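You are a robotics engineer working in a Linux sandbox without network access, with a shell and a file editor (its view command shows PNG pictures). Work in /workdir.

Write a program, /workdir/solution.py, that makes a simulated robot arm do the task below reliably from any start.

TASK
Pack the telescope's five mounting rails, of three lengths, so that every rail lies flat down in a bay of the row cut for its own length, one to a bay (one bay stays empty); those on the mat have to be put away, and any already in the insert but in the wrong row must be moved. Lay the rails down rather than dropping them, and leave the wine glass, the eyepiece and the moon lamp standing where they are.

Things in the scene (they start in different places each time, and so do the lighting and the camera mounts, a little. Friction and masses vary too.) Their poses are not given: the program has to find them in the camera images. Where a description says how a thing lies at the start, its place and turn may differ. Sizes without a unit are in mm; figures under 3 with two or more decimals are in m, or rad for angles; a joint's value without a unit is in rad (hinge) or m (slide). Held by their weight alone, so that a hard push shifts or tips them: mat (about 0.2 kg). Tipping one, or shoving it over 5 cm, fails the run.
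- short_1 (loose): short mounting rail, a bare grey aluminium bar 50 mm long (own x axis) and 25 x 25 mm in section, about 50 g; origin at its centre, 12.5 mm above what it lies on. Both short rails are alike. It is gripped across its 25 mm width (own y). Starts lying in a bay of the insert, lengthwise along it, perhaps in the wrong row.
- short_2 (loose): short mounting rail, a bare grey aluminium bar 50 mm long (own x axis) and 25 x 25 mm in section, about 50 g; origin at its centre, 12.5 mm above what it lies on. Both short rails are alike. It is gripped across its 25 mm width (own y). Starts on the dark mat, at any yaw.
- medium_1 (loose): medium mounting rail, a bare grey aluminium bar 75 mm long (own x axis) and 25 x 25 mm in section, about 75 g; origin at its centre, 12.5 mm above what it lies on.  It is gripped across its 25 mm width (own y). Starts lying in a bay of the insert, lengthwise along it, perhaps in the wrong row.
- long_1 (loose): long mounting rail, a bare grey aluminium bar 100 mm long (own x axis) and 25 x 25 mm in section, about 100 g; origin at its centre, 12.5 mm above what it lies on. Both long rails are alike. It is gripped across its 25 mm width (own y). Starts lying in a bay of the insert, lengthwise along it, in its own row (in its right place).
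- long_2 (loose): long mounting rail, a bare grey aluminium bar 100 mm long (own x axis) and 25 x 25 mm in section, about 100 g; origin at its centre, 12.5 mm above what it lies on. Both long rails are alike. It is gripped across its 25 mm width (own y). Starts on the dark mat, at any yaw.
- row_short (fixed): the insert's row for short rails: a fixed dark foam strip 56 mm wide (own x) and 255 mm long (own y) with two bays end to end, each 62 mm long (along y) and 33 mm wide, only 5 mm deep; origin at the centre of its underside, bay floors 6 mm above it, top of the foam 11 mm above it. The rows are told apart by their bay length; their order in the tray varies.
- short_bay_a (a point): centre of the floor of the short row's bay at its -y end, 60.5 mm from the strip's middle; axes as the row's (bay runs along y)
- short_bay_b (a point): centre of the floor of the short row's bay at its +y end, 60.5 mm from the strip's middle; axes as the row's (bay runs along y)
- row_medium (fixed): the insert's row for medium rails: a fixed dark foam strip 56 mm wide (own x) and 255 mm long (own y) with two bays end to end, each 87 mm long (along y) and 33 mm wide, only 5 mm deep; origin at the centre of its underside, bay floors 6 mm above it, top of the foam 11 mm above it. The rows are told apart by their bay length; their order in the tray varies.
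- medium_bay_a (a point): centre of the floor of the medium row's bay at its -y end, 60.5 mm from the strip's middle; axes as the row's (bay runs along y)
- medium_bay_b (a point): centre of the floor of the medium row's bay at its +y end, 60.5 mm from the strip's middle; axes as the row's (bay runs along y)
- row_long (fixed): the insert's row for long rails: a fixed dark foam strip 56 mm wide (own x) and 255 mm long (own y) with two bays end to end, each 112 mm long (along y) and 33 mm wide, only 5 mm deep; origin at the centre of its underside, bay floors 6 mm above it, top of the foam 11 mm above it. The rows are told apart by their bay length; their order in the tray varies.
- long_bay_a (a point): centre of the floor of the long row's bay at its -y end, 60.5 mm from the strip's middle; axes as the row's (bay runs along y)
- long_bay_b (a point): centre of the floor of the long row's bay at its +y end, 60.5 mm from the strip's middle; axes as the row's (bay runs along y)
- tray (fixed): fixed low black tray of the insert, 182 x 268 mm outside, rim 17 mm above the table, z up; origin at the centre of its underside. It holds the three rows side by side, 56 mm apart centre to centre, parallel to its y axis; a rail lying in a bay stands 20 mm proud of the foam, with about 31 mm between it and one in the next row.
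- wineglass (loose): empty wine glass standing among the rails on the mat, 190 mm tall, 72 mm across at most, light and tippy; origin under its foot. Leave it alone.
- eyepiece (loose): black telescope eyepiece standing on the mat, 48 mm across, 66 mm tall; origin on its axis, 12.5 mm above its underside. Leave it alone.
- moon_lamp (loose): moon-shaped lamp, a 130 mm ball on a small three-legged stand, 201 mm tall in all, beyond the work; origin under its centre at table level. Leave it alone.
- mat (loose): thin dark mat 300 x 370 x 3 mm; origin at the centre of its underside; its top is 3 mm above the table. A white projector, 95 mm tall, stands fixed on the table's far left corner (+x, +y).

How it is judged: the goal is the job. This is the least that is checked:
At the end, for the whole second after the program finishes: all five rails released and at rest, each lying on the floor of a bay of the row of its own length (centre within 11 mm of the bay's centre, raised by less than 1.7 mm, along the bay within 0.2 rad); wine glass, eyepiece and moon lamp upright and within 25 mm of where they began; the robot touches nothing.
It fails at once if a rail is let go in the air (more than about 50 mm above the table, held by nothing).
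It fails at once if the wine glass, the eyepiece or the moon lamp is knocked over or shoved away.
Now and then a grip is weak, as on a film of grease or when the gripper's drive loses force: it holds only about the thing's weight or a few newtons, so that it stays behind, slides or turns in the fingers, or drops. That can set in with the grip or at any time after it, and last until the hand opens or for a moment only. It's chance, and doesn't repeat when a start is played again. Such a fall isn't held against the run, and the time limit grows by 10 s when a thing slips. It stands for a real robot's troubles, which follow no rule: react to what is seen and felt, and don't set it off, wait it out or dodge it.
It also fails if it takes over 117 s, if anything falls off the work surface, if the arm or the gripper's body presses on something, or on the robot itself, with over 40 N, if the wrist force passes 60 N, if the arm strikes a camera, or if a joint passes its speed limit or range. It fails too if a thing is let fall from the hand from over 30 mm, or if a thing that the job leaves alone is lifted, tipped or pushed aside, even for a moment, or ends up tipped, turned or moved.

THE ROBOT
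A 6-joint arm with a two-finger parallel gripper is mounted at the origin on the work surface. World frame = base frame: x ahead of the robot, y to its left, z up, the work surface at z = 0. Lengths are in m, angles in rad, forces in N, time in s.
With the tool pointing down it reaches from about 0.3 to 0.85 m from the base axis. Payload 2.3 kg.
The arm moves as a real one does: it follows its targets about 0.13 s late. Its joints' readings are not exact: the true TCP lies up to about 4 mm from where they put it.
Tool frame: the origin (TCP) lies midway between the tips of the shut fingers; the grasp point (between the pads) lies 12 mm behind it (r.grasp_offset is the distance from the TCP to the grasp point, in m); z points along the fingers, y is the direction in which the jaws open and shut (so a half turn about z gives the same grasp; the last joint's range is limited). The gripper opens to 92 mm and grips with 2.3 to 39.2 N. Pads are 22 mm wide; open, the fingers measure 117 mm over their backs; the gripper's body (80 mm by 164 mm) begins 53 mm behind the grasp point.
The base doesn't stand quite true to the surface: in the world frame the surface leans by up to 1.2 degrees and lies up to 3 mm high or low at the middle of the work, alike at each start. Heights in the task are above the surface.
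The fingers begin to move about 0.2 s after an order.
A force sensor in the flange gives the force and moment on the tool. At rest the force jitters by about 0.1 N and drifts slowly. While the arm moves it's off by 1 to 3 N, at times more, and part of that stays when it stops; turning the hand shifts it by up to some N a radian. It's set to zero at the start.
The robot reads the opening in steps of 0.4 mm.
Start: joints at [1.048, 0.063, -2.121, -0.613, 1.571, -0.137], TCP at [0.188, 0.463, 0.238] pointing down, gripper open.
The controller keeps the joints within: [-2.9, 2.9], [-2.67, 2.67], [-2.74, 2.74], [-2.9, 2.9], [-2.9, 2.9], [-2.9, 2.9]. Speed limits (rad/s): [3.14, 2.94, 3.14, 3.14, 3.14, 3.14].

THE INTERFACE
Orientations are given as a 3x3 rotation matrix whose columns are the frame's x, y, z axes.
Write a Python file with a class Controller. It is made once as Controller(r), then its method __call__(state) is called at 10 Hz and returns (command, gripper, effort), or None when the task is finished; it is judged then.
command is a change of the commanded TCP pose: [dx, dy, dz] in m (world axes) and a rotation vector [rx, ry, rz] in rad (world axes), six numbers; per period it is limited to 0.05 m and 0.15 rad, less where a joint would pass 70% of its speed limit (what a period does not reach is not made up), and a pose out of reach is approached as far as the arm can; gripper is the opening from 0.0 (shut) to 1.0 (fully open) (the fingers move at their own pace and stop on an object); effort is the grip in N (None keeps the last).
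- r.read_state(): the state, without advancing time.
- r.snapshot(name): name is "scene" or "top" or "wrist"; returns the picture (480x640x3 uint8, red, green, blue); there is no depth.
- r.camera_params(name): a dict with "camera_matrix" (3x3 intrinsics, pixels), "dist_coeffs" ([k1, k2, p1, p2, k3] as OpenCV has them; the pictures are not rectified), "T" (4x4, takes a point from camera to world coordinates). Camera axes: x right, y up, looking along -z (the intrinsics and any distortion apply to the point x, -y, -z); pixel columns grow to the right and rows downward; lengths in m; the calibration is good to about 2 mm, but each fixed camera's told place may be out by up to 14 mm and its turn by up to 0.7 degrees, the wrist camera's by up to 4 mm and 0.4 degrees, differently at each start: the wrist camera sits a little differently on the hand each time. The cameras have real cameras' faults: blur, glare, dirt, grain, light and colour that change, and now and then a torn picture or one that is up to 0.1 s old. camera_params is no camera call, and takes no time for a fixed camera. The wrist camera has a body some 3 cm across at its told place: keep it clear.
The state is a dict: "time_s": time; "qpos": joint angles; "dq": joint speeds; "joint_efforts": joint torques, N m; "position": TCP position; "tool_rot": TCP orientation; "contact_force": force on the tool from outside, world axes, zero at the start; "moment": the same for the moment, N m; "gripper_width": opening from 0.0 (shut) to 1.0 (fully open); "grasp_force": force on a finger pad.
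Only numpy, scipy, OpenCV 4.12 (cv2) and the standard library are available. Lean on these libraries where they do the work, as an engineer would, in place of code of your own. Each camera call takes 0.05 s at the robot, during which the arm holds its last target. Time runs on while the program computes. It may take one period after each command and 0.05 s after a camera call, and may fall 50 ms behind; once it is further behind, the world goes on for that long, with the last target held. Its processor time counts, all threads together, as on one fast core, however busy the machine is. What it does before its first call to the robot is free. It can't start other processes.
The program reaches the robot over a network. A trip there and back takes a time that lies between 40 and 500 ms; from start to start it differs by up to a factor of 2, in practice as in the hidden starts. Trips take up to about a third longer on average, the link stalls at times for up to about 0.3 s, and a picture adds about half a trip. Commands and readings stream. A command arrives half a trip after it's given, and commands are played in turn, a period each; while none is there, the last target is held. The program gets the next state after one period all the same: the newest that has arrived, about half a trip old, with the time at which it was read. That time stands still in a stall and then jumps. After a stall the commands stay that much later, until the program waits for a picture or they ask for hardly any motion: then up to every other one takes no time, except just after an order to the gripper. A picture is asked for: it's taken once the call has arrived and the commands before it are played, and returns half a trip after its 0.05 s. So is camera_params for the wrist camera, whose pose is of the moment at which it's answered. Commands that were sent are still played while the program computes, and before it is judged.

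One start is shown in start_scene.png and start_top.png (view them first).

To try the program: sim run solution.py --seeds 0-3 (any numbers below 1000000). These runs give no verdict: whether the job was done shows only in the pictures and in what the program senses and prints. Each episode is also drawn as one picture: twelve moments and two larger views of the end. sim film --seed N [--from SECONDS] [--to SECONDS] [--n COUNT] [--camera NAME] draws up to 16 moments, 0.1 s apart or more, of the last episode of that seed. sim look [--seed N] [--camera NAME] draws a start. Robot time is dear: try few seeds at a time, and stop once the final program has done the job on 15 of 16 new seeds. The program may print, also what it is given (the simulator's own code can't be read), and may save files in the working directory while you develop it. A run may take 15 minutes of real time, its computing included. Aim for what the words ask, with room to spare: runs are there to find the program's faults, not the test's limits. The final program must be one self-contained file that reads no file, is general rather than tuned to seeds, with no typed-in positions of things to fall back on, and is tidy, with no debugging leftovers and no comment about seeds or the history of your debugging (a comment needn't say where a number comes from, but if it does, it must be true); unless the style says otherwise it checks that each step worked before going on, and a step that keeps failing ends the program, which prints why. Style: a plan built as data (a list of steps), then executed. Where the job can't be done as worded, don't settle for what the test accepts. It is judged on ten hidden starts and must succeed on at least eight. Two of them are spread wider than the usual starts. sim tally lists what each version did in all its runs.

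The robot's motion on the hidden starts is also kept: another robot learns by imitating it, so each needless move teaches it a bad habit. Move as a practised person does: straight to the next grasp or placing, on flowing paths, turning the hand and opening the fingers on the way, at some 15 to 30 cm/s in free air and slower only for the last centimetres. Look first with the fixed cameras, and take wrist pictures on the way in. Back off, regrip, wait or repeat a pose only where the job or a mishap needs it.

View /workdir/start_scene.png

View /workdir/start_top.png

```bash
cd /workdir; ls -la; sim --help; sim run --help; sim film --help; sim look --help; nproc; python3 -c "import cv2,scipy,numpy;print(cv2.__version__,scipy.__version__,numpy.__version__)"; python3 -c "import matplotlib"
```

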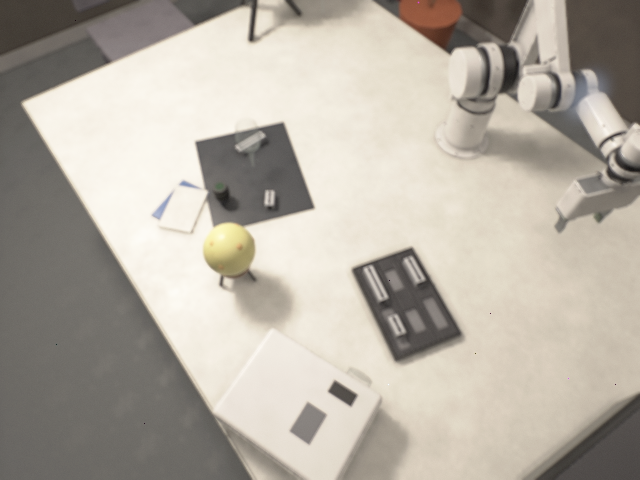

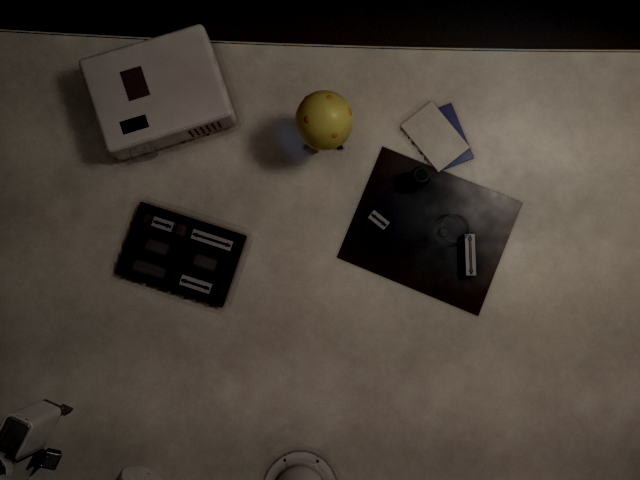

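```text
total 656
drwxr-xr-x  3 agent agent   4096 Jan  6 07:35 .
drwxr-xr-x 23 root  root    4096 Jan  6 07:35 ..
drwxr-xr-x  2 agent agent   4096 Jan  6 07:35 pics
-rw-r--r--  1 agent agent 347638 Jan  1  1970 start_scene.png
-rw-r--r--  1 agent agent 310051 Jan  1  1970 start_top.png
usage: sim [-h] {run,look,film,tally} ...

positional arguments:
  {run,look,film,tally}

options:
  -h, --help            show this help message and exit
usage: sim run [-h] [--seeds SEEDS] [--film] program

positional arguments:
  program

options:
  -h, --help     show this help message and exit
  --seeds SEEDS
  --film
usage: sim film [-h] [--seed SEED] [--from START] [--to STOP] [--n N]
                [--camera CAMERA]

options:
  -h, --help       show this help message and exit
  --seed SEED
  --from START
  --to STOP
  --n N
  --camera CAMERA
usage: sim look [-h] [--seed SEED] [--camera CAMERA]

options:
  -h, --help       show this help message and exit
  --seed SEED
  --camera CAMERA
4
4.12.0 1.16.1 2.3.5
Traceback (most recent call last):
  File "<string>", line 1, in <module>
    import matplotlib
ModuleNotFoundError: No module named 'matplotlib'
```

```bash
cd /workdir; mkdir -p data; cat > probe.py <<'E'
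import numpy as np, cv2, pickle, time, os, glob
class Controller:
    def __init__(s,r):
        s.r=r
        d={}
        print([a for a in dir(r) if not a.startswith('_')], r.grasp_offset)
        d['st']=r.read_state()
        for n in ('top','scene','wrist'):
            d[n+'_p']=r.camera_params(n)
            d[n]=[]
            for i in range(3 if n!='wrist' else 1):
                d[n].append(r.snapshot(n))
                print(n,r.read_state()['time_s'])
        k=len(glob.glob('/workdir/data/p*.pkl'))
        np.set_printoptions(precision=4,suppress=True)
        if k<2:
          for n in ('top','scene','wrist'): print(d[n+'_p'])
          print(d['st'])
        pickle.dump(d,open('/workdir/data/p%d_%d.pkl'%(k,os.getpid()),'wb'))
    def __call__(s,st): return None
E
time sim run probe.py --seeds 0-1; ls data pics
```

```text
seed 0: ran (4.33 s)
  peaks (forces smoothed over 0.04 s; joint_speed as a share of its limit): {'wrist_N': 0.01, 'joint_speed': 0.0}
  printed:
    ['PlanningError', 'camera_params', 'grasp_offset', 'read_state', 'snapshot'] 0.0115
    top 0.2667
    top 0.6417
    top 1.0667
    scene 1.4333
    scene 1.8417
    scene 2.1917
    wrist 2.8833
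    {'camera_matrix': array([[500.2,   0. , 316.6],
           [  0. , 500.2, 238.5],
           [  0. ,   0. ,   1. ]]), 'dist_coeffs': array([0.069, 0.   , 0.   , 0.   , 0.   ]), 'T': array([[-0.013 ,  0.9977, -0.0669,  0.5006],
           [-0.9997, -0.0116,  0.0213, -0.0178],
           [ 0.0205,  0.0672,  0.9975,  1.2065],
           [ 0.    ,  0.    ,  0.    ,  1.    ]])}
    {'camera_matrix': array([[489.59,   0.  , 316.41],
           [  0.  , 489.59, 217.19],
           [  0.  ,   0.  ,   1.  ]]), 'dist_coeffs': array([0., 0., 0., 0., 0.]), 'T': array([[-0.8222, -0.4682,  0.3238,  1.0027],
           [ 0.5692, -0.6789,  0.4638,  0.624 ],
           [ 0.0027,  0.5656,  0.8247,  1.1938],
           [ 0.    ,  0.    ,  0.    ,  1.    ]])}
    {'camera_matrix': array([[432.4,   0. , 320.5],
           [  0. , 432.2, 239.9],
           [  0. ,   0. ,   1. ]]), 'dist_coeffs': array([-0.028 ,  0.0185,  0.    ,  0.    ,  0.    ]), 'T': array([[ 0.9266,  0.3573,  0.1172,  0.237 ],
           [-0.376 ,  0.8808,  0.2878,  0.5361],
           [-0.0004, -0.3107,  0.9505,  0.3893],
           [ 0.    ,  0.    ,  0.    ,  1.    ]])}
    {'time_s': 0.0, 'qpos': array([ 1.048 ,  0.0634, -2.1215, -0.6126,  1.5708, -0.1371]), 'dq': array([ 0.0006, -0.0004, -0.0013, -0.0007, -0.001 ,  0.0002]), 'joint_efforts': array([  0.0703, -17.7149,  13.8247,  -3.7398,  -0.0052,   0.0145]), 'position': array([0.1879, 0.4628, 0.2379]), 'tool_rot': array([[ 0.3763,  0.9265, -0.0008],
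           [ 0.9265, -0.3763, -0.0014],
           [-0.0015, -0.0002, -1.    ]]), 'contact_force': array([0., 0., 0.]), 'moment': array([-0.0001, -0.0009,  0.0006]), 'grasp_force': 0.0, 'gripper_width': 1.001524722282727}
seed 1: ran (3.76 s)
  peaks (forces smoothed over 0.04 s; joint_speed as a share of its limit): {'wrist_N': 0.01, 'joint_speed': 0.0}
  printed:
    ['PlanningError', 'camera_params', 'grasp_offset', 'read_state', 'snapshot'] 0.0115
    top 0.225
    top 0.575
    top 0.9
    scene 1.225
    scene 1.5583
    scene 1.8667
    wrist 2.375
    {'camera_matrix': array([[500.2,   0. , 316.6],
           [  0. , 500.2, 238.5],
           [  0. ,   0. ,   1. ]]), 'dist_coeffs': array([0.069, 0.   , 0.   , 0.   , 0.   ]), 'T': array([[-0.0199,  0.9968, -0.0774,  0.4732],
           [-0.9997, -0.0189,  0.0129, -0.0039],
           [ 0.0114,  0.0776,  0.9969,  1.221 ],
           [ 0.    ,  0.    ,  0.    ,  1.    ]])}
    {'camera_matrix': array([[489.59,   0.  , 316.41],
           [  0.  , 489.59, 217.19],
           [  0.  ,   0.  ,   1.  ]]), 'dist_coeffs': array([0., 0., 0., 0., 0.]), 'T': array([[-0.8102, -0.4873,  0.3258,  1.0089],
           [ 0.5861, -0.6684,  0.4579,  0.604 ],
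           [-0.0054,  0.562 ,  0.8271,  1.1482],
           [ 0.    ,  0.    ,  0.    ,  1.    ]])}
    {'camera_matrix': array([[432.4,   0. , 320.5],
           [  0. , 432.2, 239.9],
           [  0. ,   0. ,   1. ]]), 'dist_coeffs': array([-0.028 ,  0.0185,  0.    ,  0.    ,  0.    ]), 'T': array([[ 0.9266,  0.3573,  0.1172,  0.237 ],
           [-0.376 ,  0.8808,  0.2878,  0.5361],
           [-0.0004, -0.3107,  0.9505,  0.3893],
           [ 0.    ,  0.    ,  0.    ,  1.    ]])}
    {'time_s': 0.0, 'qpos': array([ 1.048 ,  0.0634, -2.1215, -0.6126,  1.5708, -0.137 ]), 'dq': array([-0.0002,  0.0002, -0.0011, -0.0002,  0.0014,  0.0013]), 'joint_efforts': array([  0.078 , -17.762 ,  13.8425,  -3.7345,   0.0345,   0.0336]), 'position': array([0.1879, 0.4628, 0.2379]), 'tool_rot': array([[ 0.3763,  0.9265, -0.0008],
           [ 0.9265, -0.3763, -0.0014],
           [-0.0016, -0.0002, -1.    ]]), 'contact_force': array([0., 0., 0.]), 'moment': array([0.0107, 0.0071, 0.004 ]), 'grasp_force': 0.0, 'gripper_width': 1.001524722282727}
2 run
data:
p0_867.pkl
p1_866.pkl

pics:

real	0m4.703s
user	0m0.023s
sys	0m0.004s
```

```bash
cd /workdir; sed -i 's/range(3 if n!=.wrist. else 1)/range(2 if n!="wrist" else 1)/; s/if k<2:/if k<0:/; /print(n,r.read/d; /print(\[a/d' probe.py; for s in 2 3 4 5 6 7 8 9 10 11 12 13; do sim run probe.py --seeds $s | head -1; done; ls data pics; sim look --seed 0; sim look --seed 0 --camera wrist; ls pics; sim tally
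```

```text
seed 2: ran (3.11 s)
seed 3: ran (2.94 s)
seed 4: ran (4.03 s)
seed 5: ran (3.78 s)
seed 6: ran (3.38 s)
seed 7: ran (3.0 s)
seed 8: ran (3.03 s)
seed 9: ran (3.49 s)
seed 10: ran (3.38 s)
seed 11: ran (3.59 s)
seed 12: ran (3.05 s)
seed 13: ran (3.17 s)
data:
p0_867.pkl
p10_3627.pkl
p11_3882.pkl
p12_4137.pkl
p13_4392.pkl
p1_866.pkl
p2_1587.pkl
p3_1842.pkl
p4_2097.pkl
p5_2352.pkl
p6_2607.pkl
p7_2862.pkl
p8_3117.pkl
p9_3372.pkl

pics:
picture: /workdir/pics/look_1.png
picture: /workdir/pics/look_2.png
look_1.png
look_2.png
version 1, probe.py: 2 runs, on seeds 0-1; peak wrist force 0 N, highest fall 0 mm, largest shift of a thing to be left alone 0 mm
version 2, probe.py: 12 runs, on seeds 2-13; peak wrist force 0 N, highest fall 0 mm, largest shift of a thing to be left alone 0 mm
The program as it stands hasn't run.
```

```bash
cd /workdir; cat > ld.py <<'E'
import pickle,glob,numpy as np,cv2
def load(k): return pickle.load(open(glob.glob('/workdir/data/p%d_*.pkl'%k)[0],'rb'))
def g(im,gam=0.55):
    im=im.astype(np.float32)/255; im/=np.percentile(im,99)
    return (np.clip(im,0,1)**gam*255).astype(np.uint8)[...,::-1]
def grid(ims,c):
    while len(ims)%c: ims.append(ims[0]*0)
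    return np.vstack([np.hstack(ims[i:i+c]) for i in range(0,len(ims),c)])
E
python3 -c "
from ld import *
D=[load(k) for k in range(14)]
cv2.imwrite('pics/a.png',grid([g(d['top'][0],.7) for d in D[:9]],3))
cv2.imwrite('pics/b.png',grid([g(d['scene'][0],1) for d in D[:9]],3))
cv2.imwrite('pics/c.png',grid([g(d['wrist'][0],1) for d in D[:4]],2))
"
```

View /workdir/pics/a.png

View /workdir/pics/b.png

View /workdir/pics/c.png

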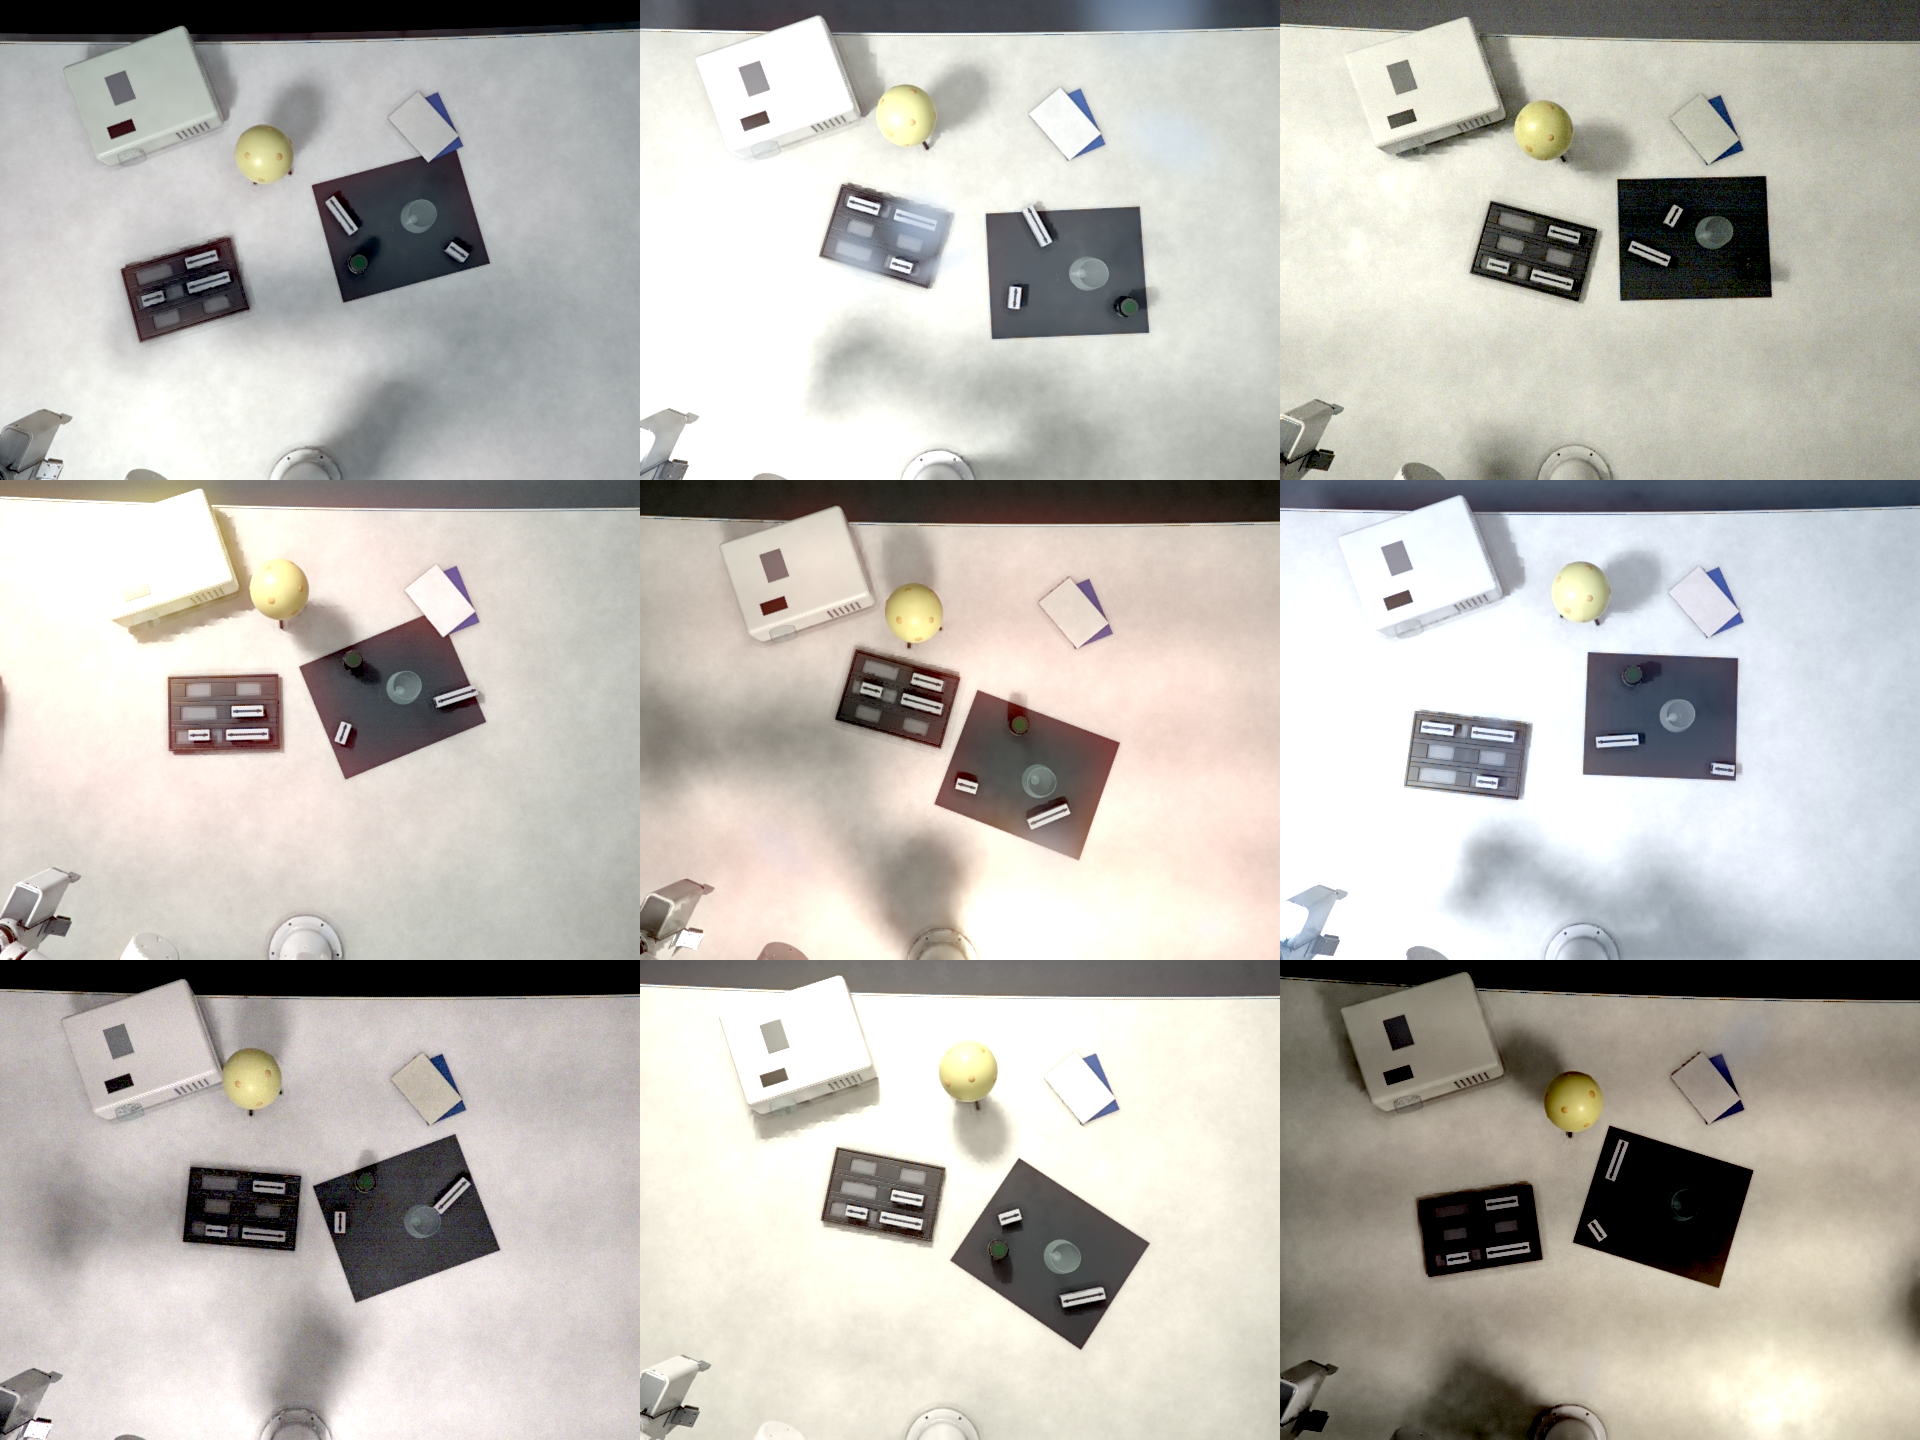

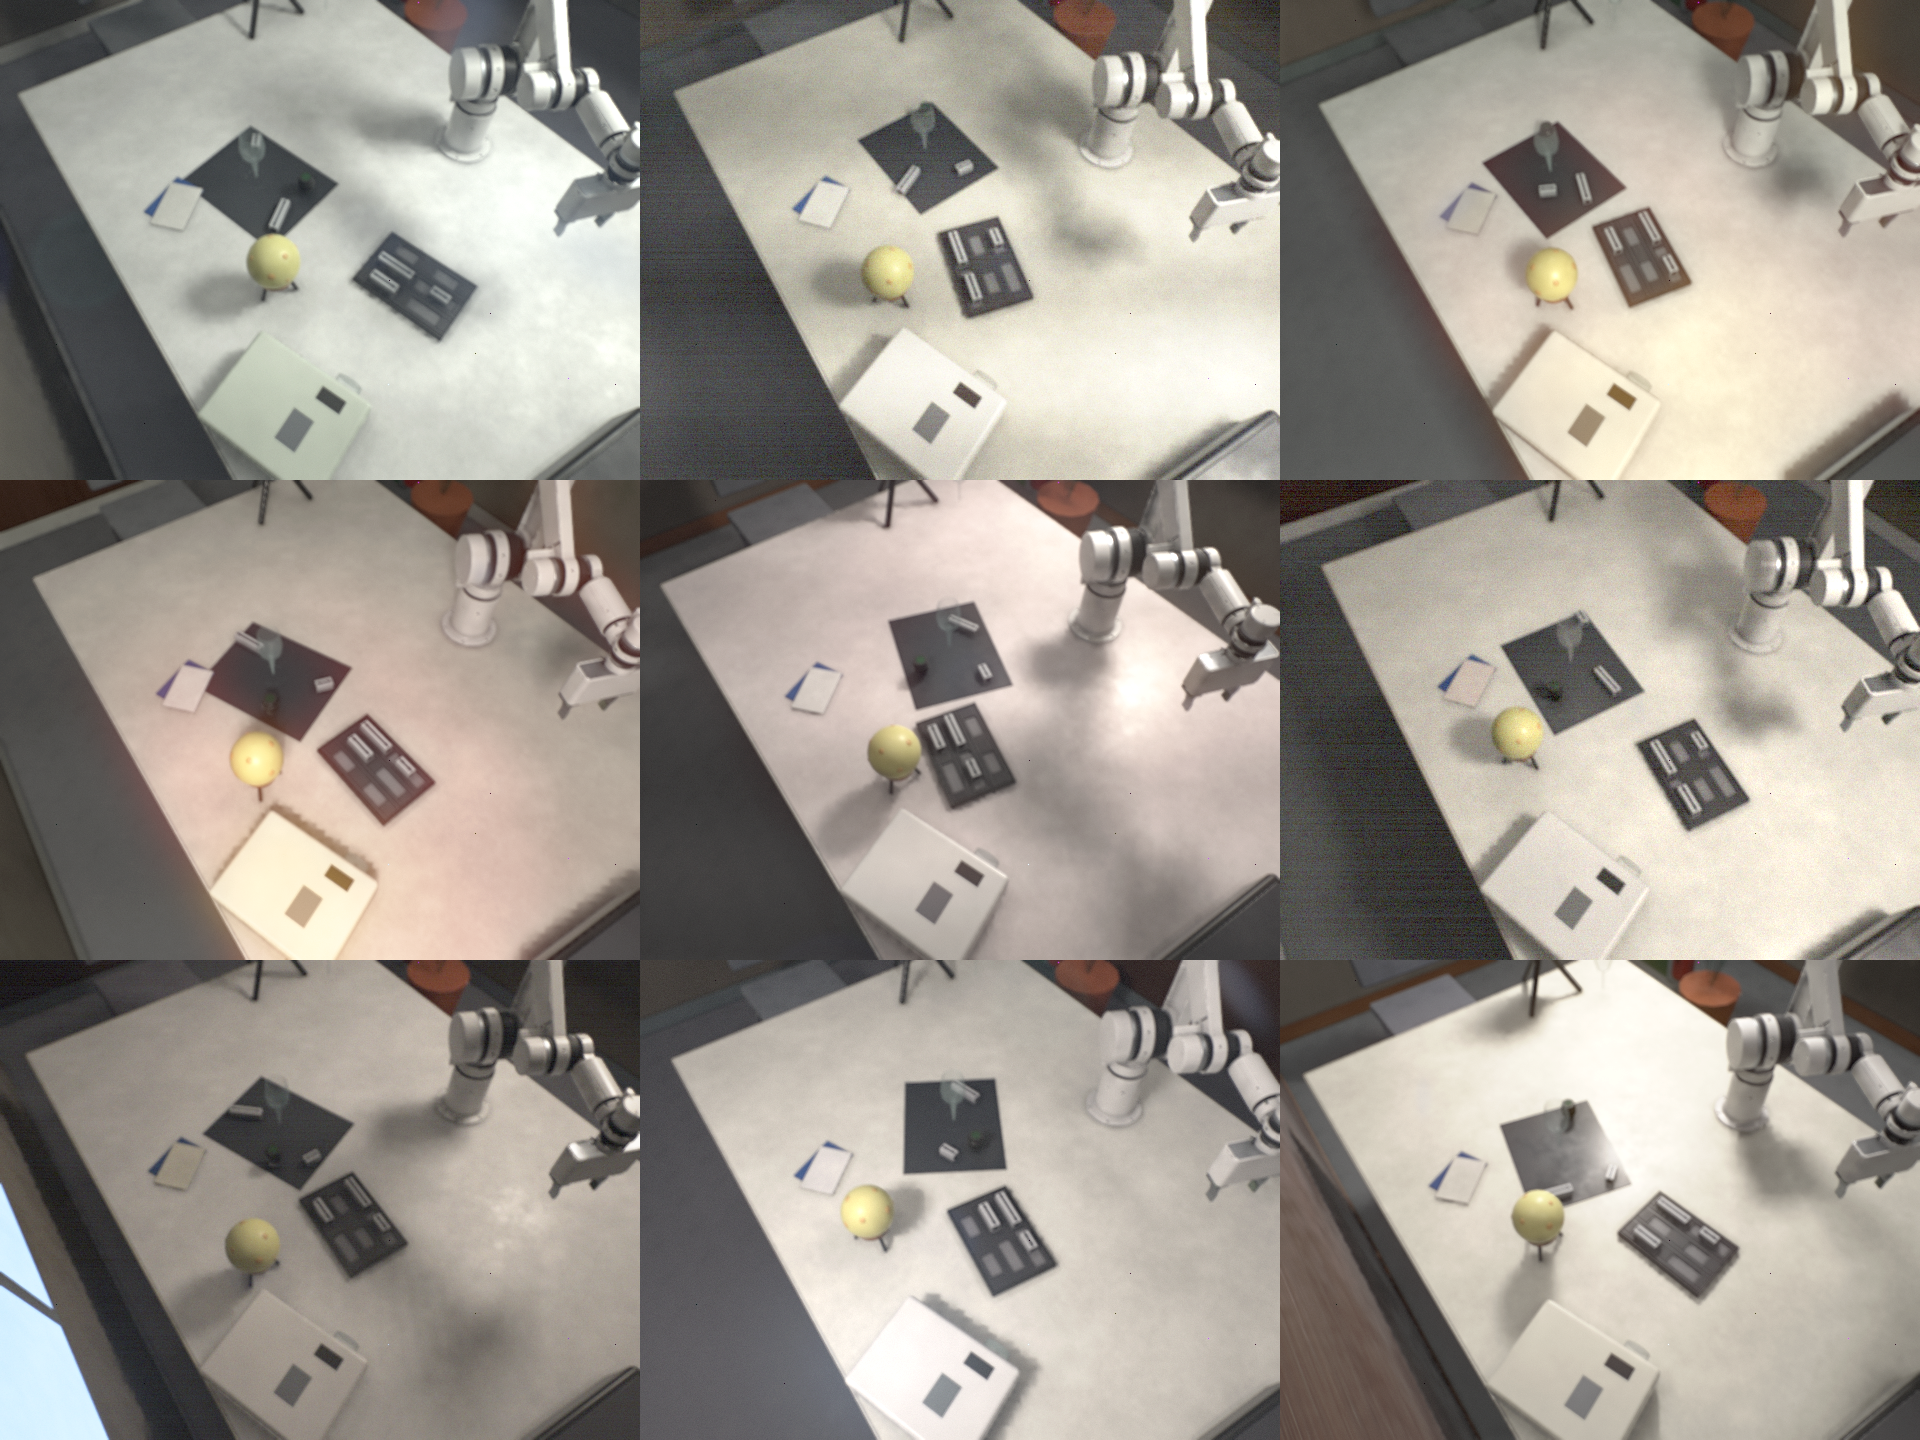

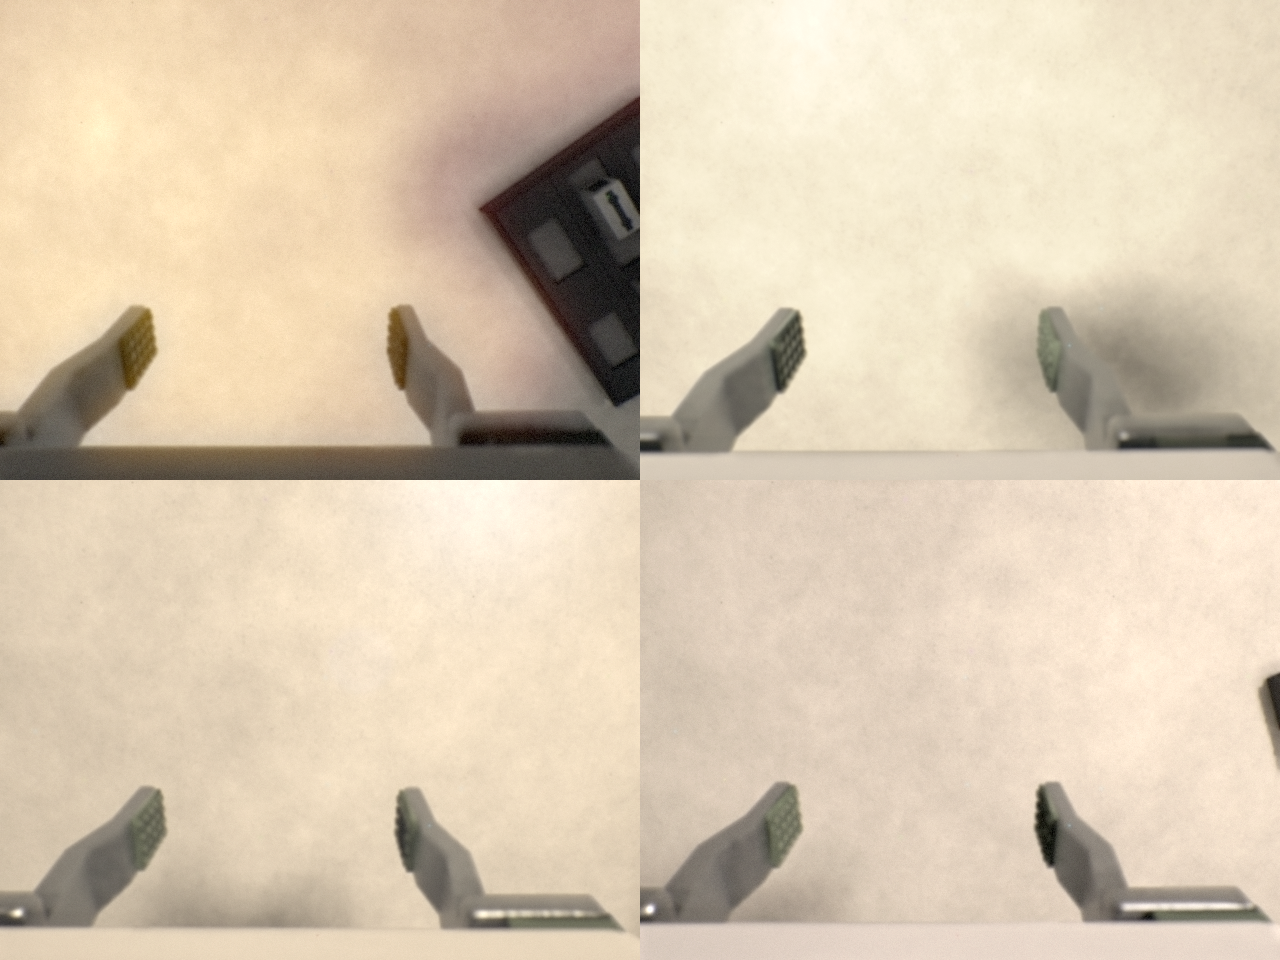

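```bash
cd /workdir; cat >> ld.py <<'E'
def proj(p,P):
    T=p['T'];c=(P-T[:3,3])@T[:3,:3]
    x=c[...,0]/-c[...,2];y=c[...,1]/c[...,2]
    r2=x*x+y*y;k=p['dist_coeffs'];f=1+k[0]*r2+k[1]*r2*r2
    K=p['camera_matrix']
    return np.stack([K[0,0]*x*f+K[0,2],K[1,1]*y*f+K[1,2]],-1)
def rect(im,p,z,x0,x1,y0,y1,s=.001):
    X,Y=np.meshgrid(np.arange(x1,x0,-s),np.arange(y1,y0,-s),indexing='ij')
    uv=proj(p,np.stack([X,Y,X*0+z],-1)).astype(np.float32)
    return cv2.remap(im,uv[...,0],uv[...,1],cv2.INTER_CUBIC)
E
python3 -c "
from ld import *
D=[load(k) for k in range(14)]
o=[]
for d in D:
    im=np.mean(d['top'],0).astype(np.float32)
    r=rect(im,d['top_p'],.028,.25,.85,-.56,.44)
    r=g(np.clip(r,0,255),.5).copy()
    for x in np.arange(0,600,100): cv2.line(r,(0,x+50),(8,x+50),(0,0,255))
    o.append(r)
cv2.imwrite('pics/a.png',grid(o[:6],2))
cv2.imwrite('pics/b.png',grid(o[6:14],2))
d=D[0];R=d['st']['tool_rot'];T=d['wrist_p']['T'];print(R.T@T[:3,:3],R.T@(T[:3,3]-d['st']['position']))
d=D[5];R=d['st']['tool_rot'];T=d['wrist_p']['T'];print(R.T@T[:3,:3],R.T@(T[:3,3]-d['st']['position']))
"
```

View /workdir/pics/a.png

View /workdir/pics/b.png

```text
[[ 3.18739189e-04  9.50999901e-01  3.09191020e-01]
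 [ 9.99999935e-01 -3.54338031e-04  5.89805769e-05]
 [ 1.65648660e-04  3.09190981e-01 -9.50999953e-01]] [ 0.08608817  0.01788943 -0.15150403]
[[ 2.61314692e-04  9.50985283e-01  3.09236031e-01]
 [ 9.99999953e-01 -2.98709078e-04  7.35789332e-05]
 [ 1.62344092e-04  3.09235997e-01 -9.50985316e-01]] [ 0.0860929   0.01789147 -0.15147641]
```

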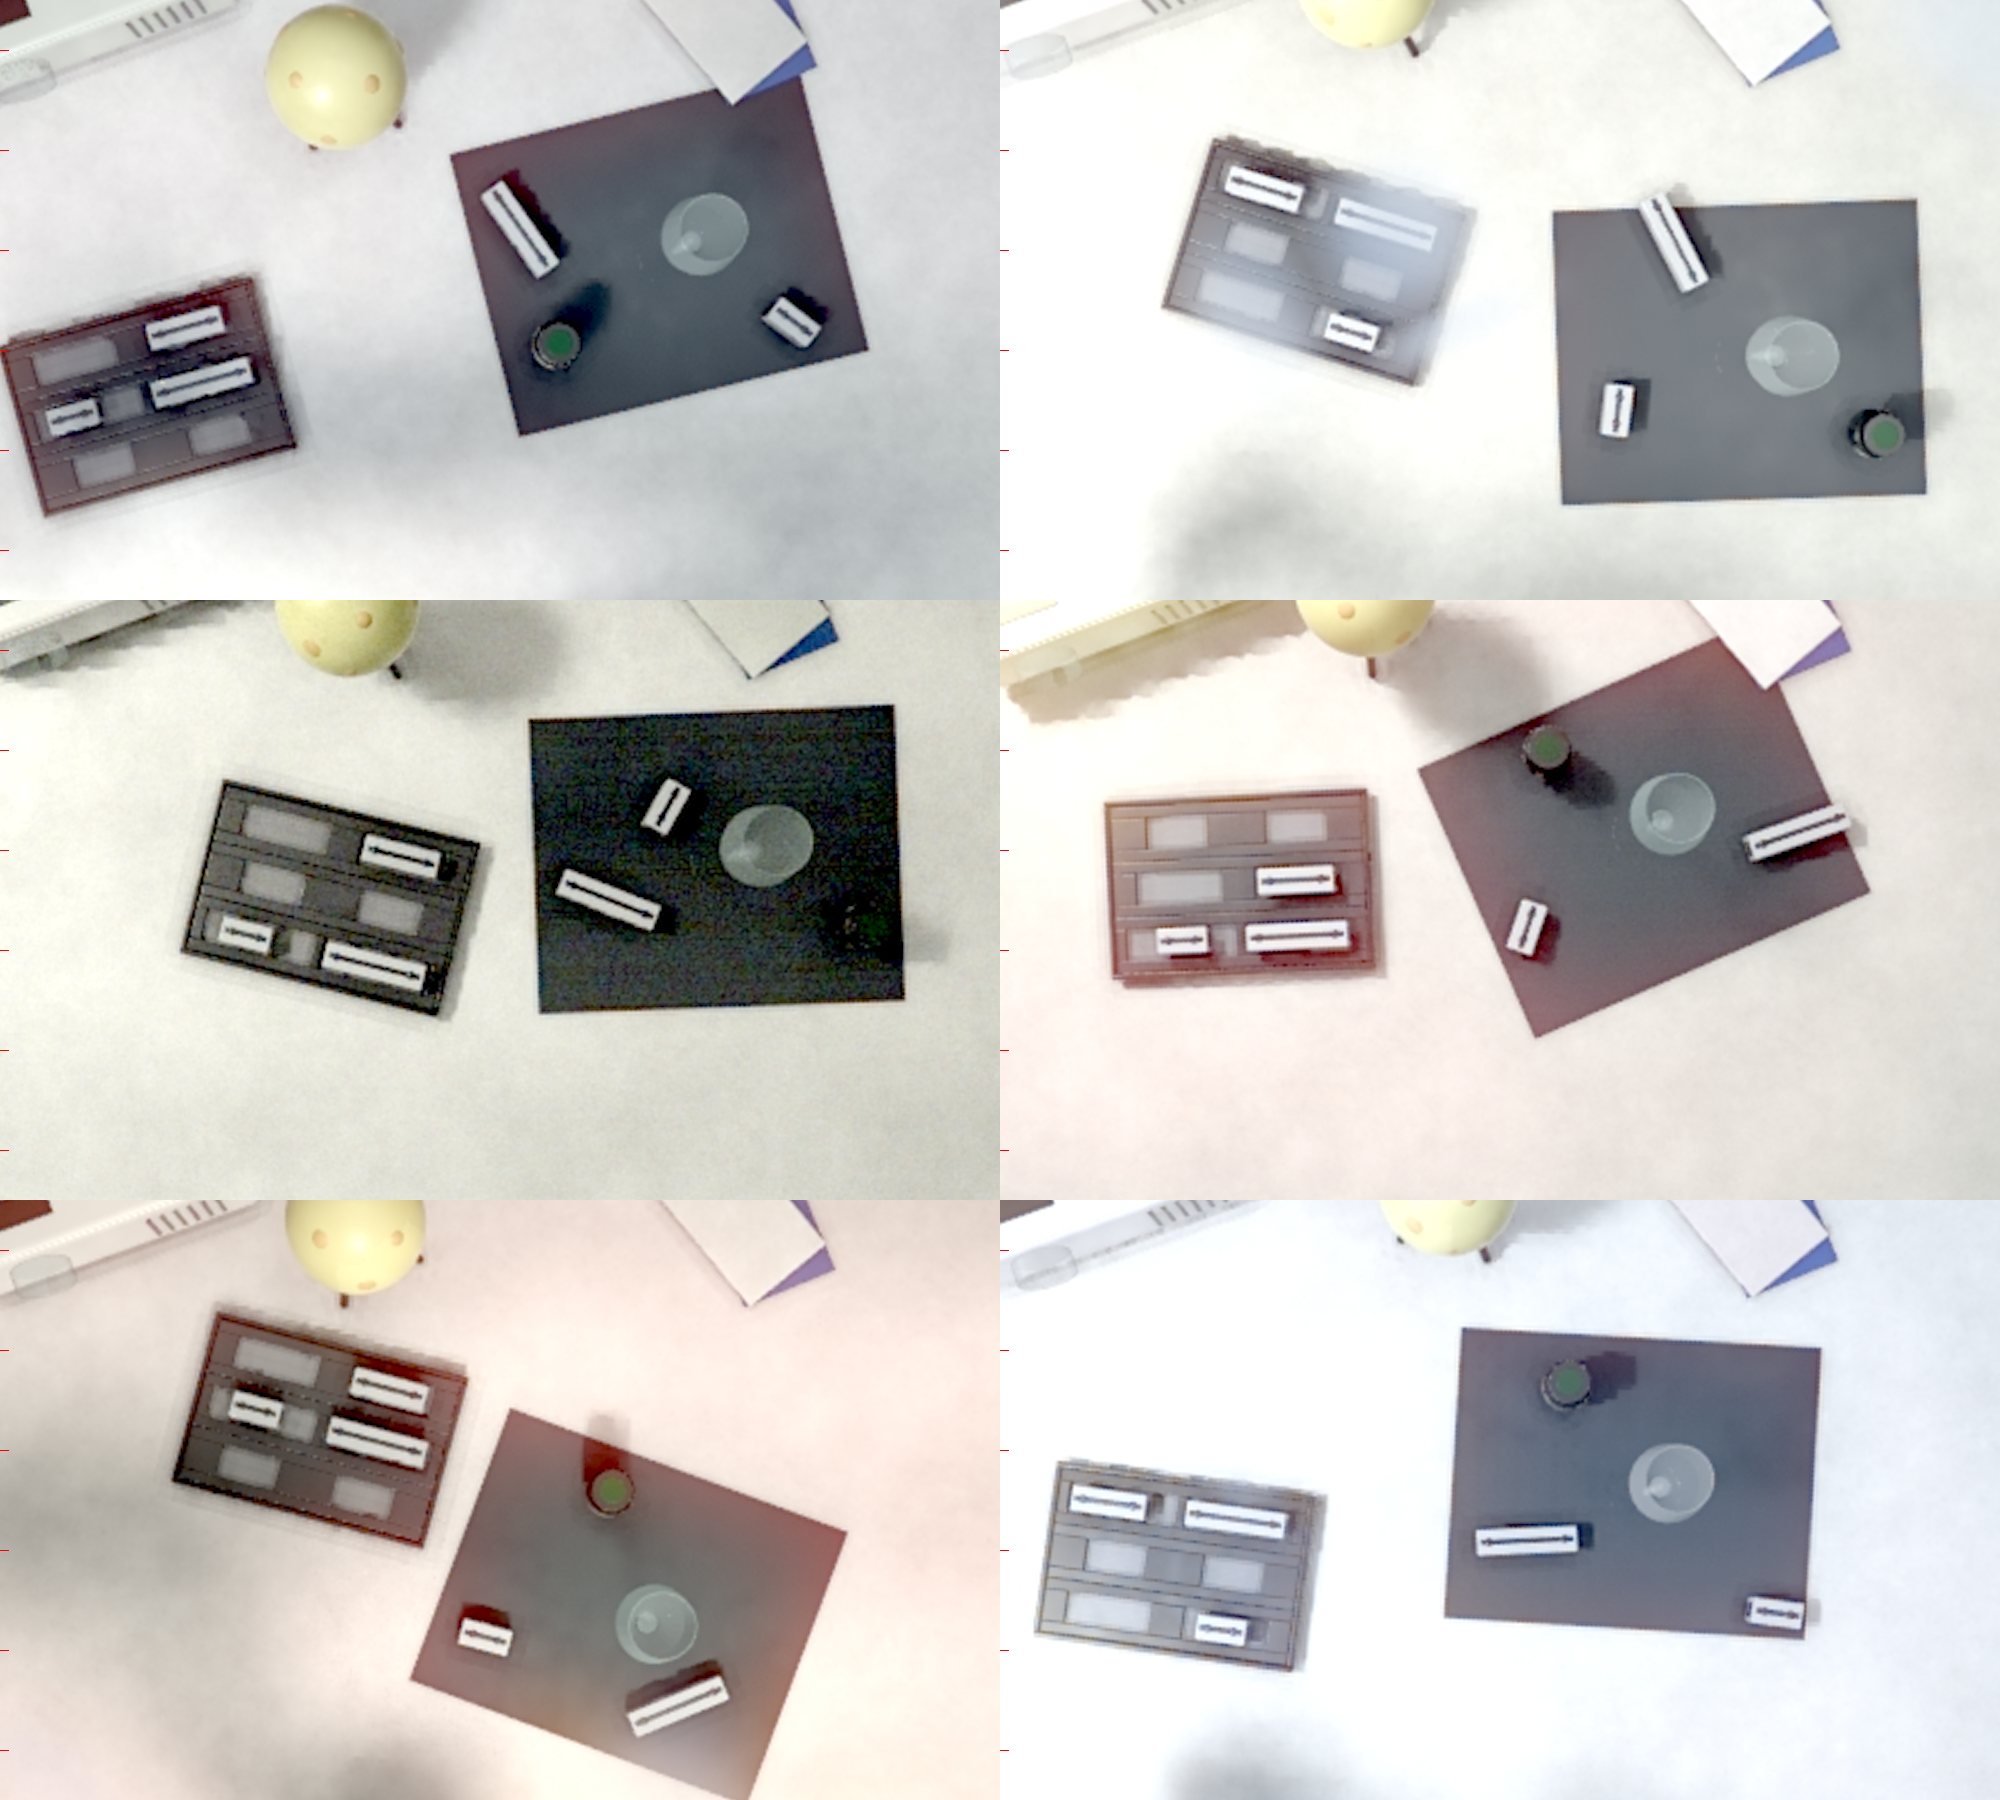

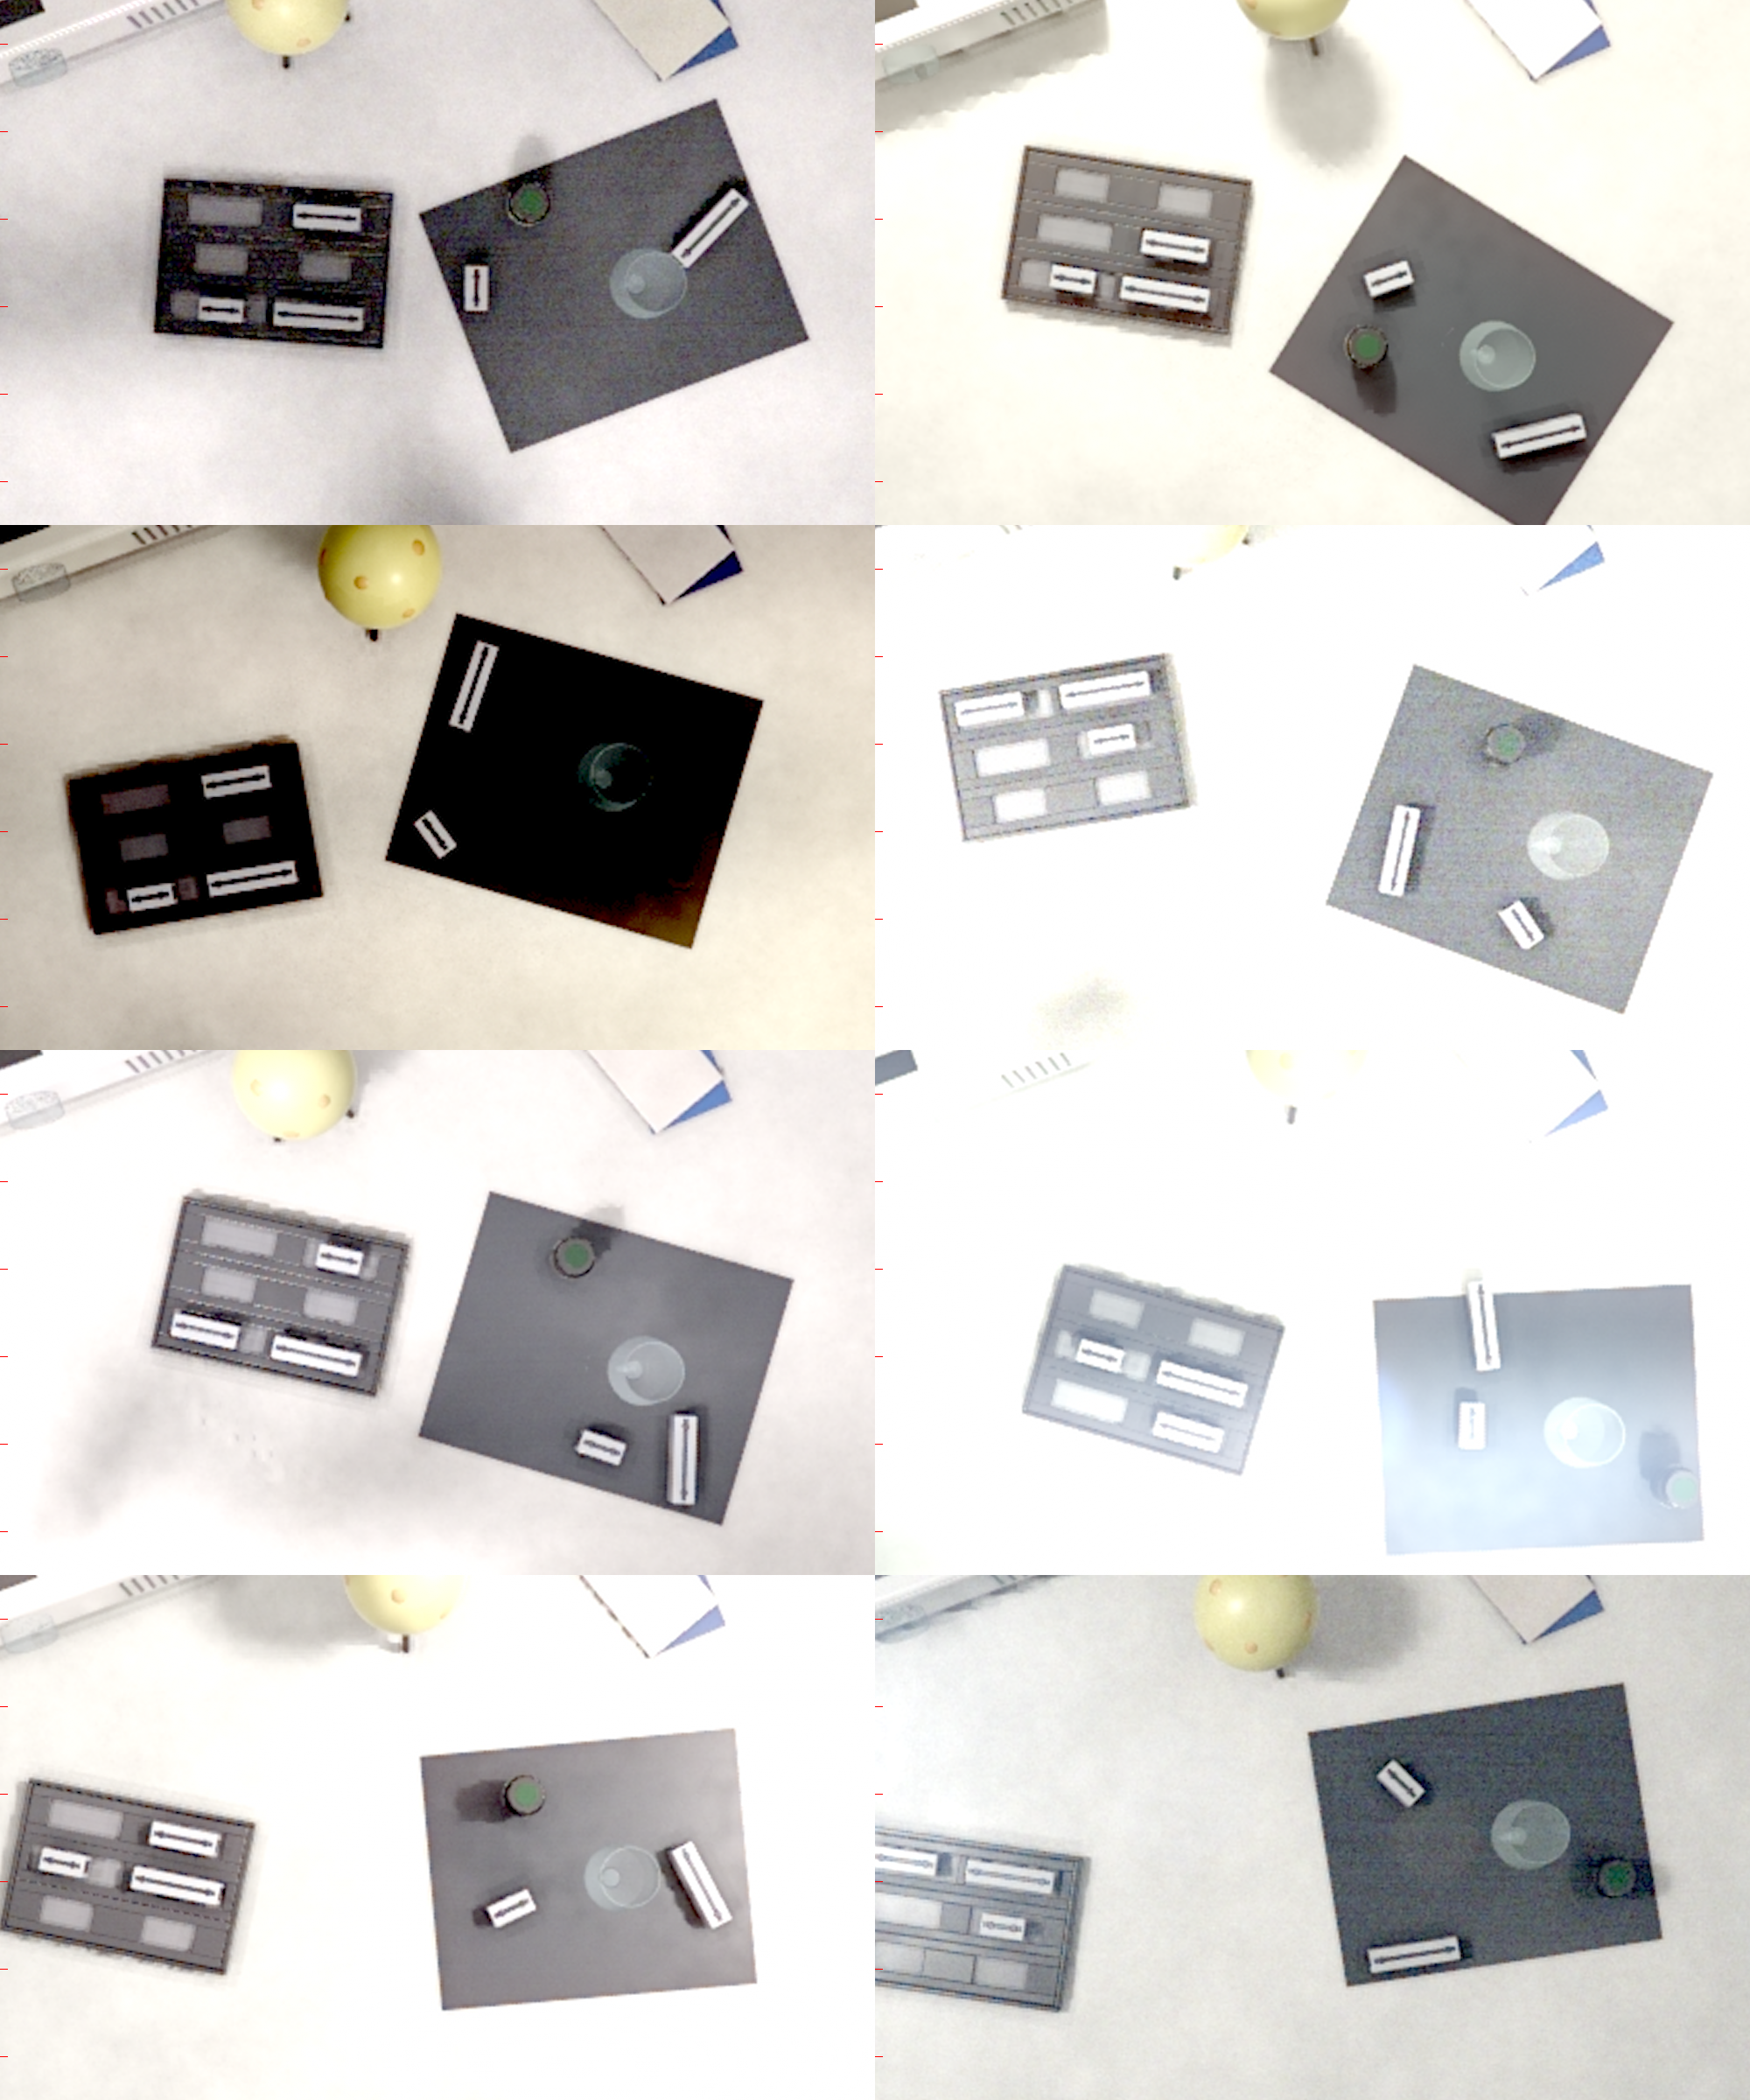

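```bash
cd /workdir; cat > probe2.py <<'E'
import numpy as np, cv2, pickle
from scipy.spatial.transform import Rotation as Ro
def down(yaw,pitch=0,roll=0):
    return Ro.from_euler('z',yaw)*Ro.from_euler('x',np.pi)*Ro.from_euler('y',pitch)*Ro.from_euler('x',roll)
class Controller:
    def __init__(s,r):
        s.r=r; s.st=r.read_state(); s.p=s.st['position'].copy(); s.R=Ro.from_matrix(s.st['tool_rot']); s.g=1.0
        s.log=[];s.pics=[]; s.par={n:r.camera_params(n) for n in('top','scene','wrist')};s.st0=r.read_state()
        s.gen=s.run()
    def __call__(s,st):
        s.st=st; s.log.append((st,s.p.copy(),s.R.as_matrix(),s.g))
        try: return next(s.gen)
        except StopIteration:
            pickle.dump((s.log,s.pics,s.par,s.st0),open('/workdir/data/probe2.pkl','wb')); return None
    def go(s,p,R):
        p=np.array(p);p0=s.p.copy();R0=s.R;w=(R*R0.inv()).as_rotvec()
        n=int(max(np.linalg.norm(p-p0)/.018,np.linalg.norm(w)/.06,6))
        for i in range(1,n+1):
            t=i/n;u=t*t*(3-2*t);q=p0+u*(p-p0);Q=Ro.from_rotvec(w*u)*R0
            c=np.r_[q-s.p,(Q*s.R.inv()).as_rotvec()];s.p=q;s.R=Q
            yield c,s.g,20
        for i in range(3): yield np.zeros(6),s.g,20
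    def snap(s,*ns):
        for n in ns:
            im=s.r.snapshot(n); s.pics.append((n,im,s.r.read_state()))
    def run(s):
        s.snap('wrist')
        s.g=.5
        yield from s.go([.44,.36,.16],down(-1.3)); s.snap('wrist')
        yield from s.go([.47,.28,.10],down(-1.3)); s.snap('wrist')
        yield from s.go([.47,.28,.10],down(0.3)); s.snap('wrist','scene')
        s.g=.27
        yield from s.go([.47,.28,.10],down(1.8)); s.snap('wrist','scene')
        s.g=.5
        yield from s.go([.48,.02,.14],down(-1.1,.5)); s.snap('wrist','scene')
        yield from s.go([.48,.02,.26],down(-1.1,-.4)); s.snap('wrist','scene')
        yield from s.go([.6,.1,.45],down(0,0)); s.snap('scene')
        yield from s.go([.72,.05,.62],down(0,1.45)); s.snap('top','scene')
        yield from s.go([.72,.05,.62],down(0,1.45)*Ro.from_euler('z',np.pi/2)); s.snap('top','scene')
E
python3 -c "
from probe2 import *
print(down(0,.5).as_matrix())"
```

```text
[[ 8.77582562e-01  0.00000000e+00  4.79425539e-01]
 [ 5.87126951e-17 -1.00000000e+00 -1.07472868e-16]
 [ 4.79425539e-01  1.22464680e-16 -8.77582562e-01]]
```

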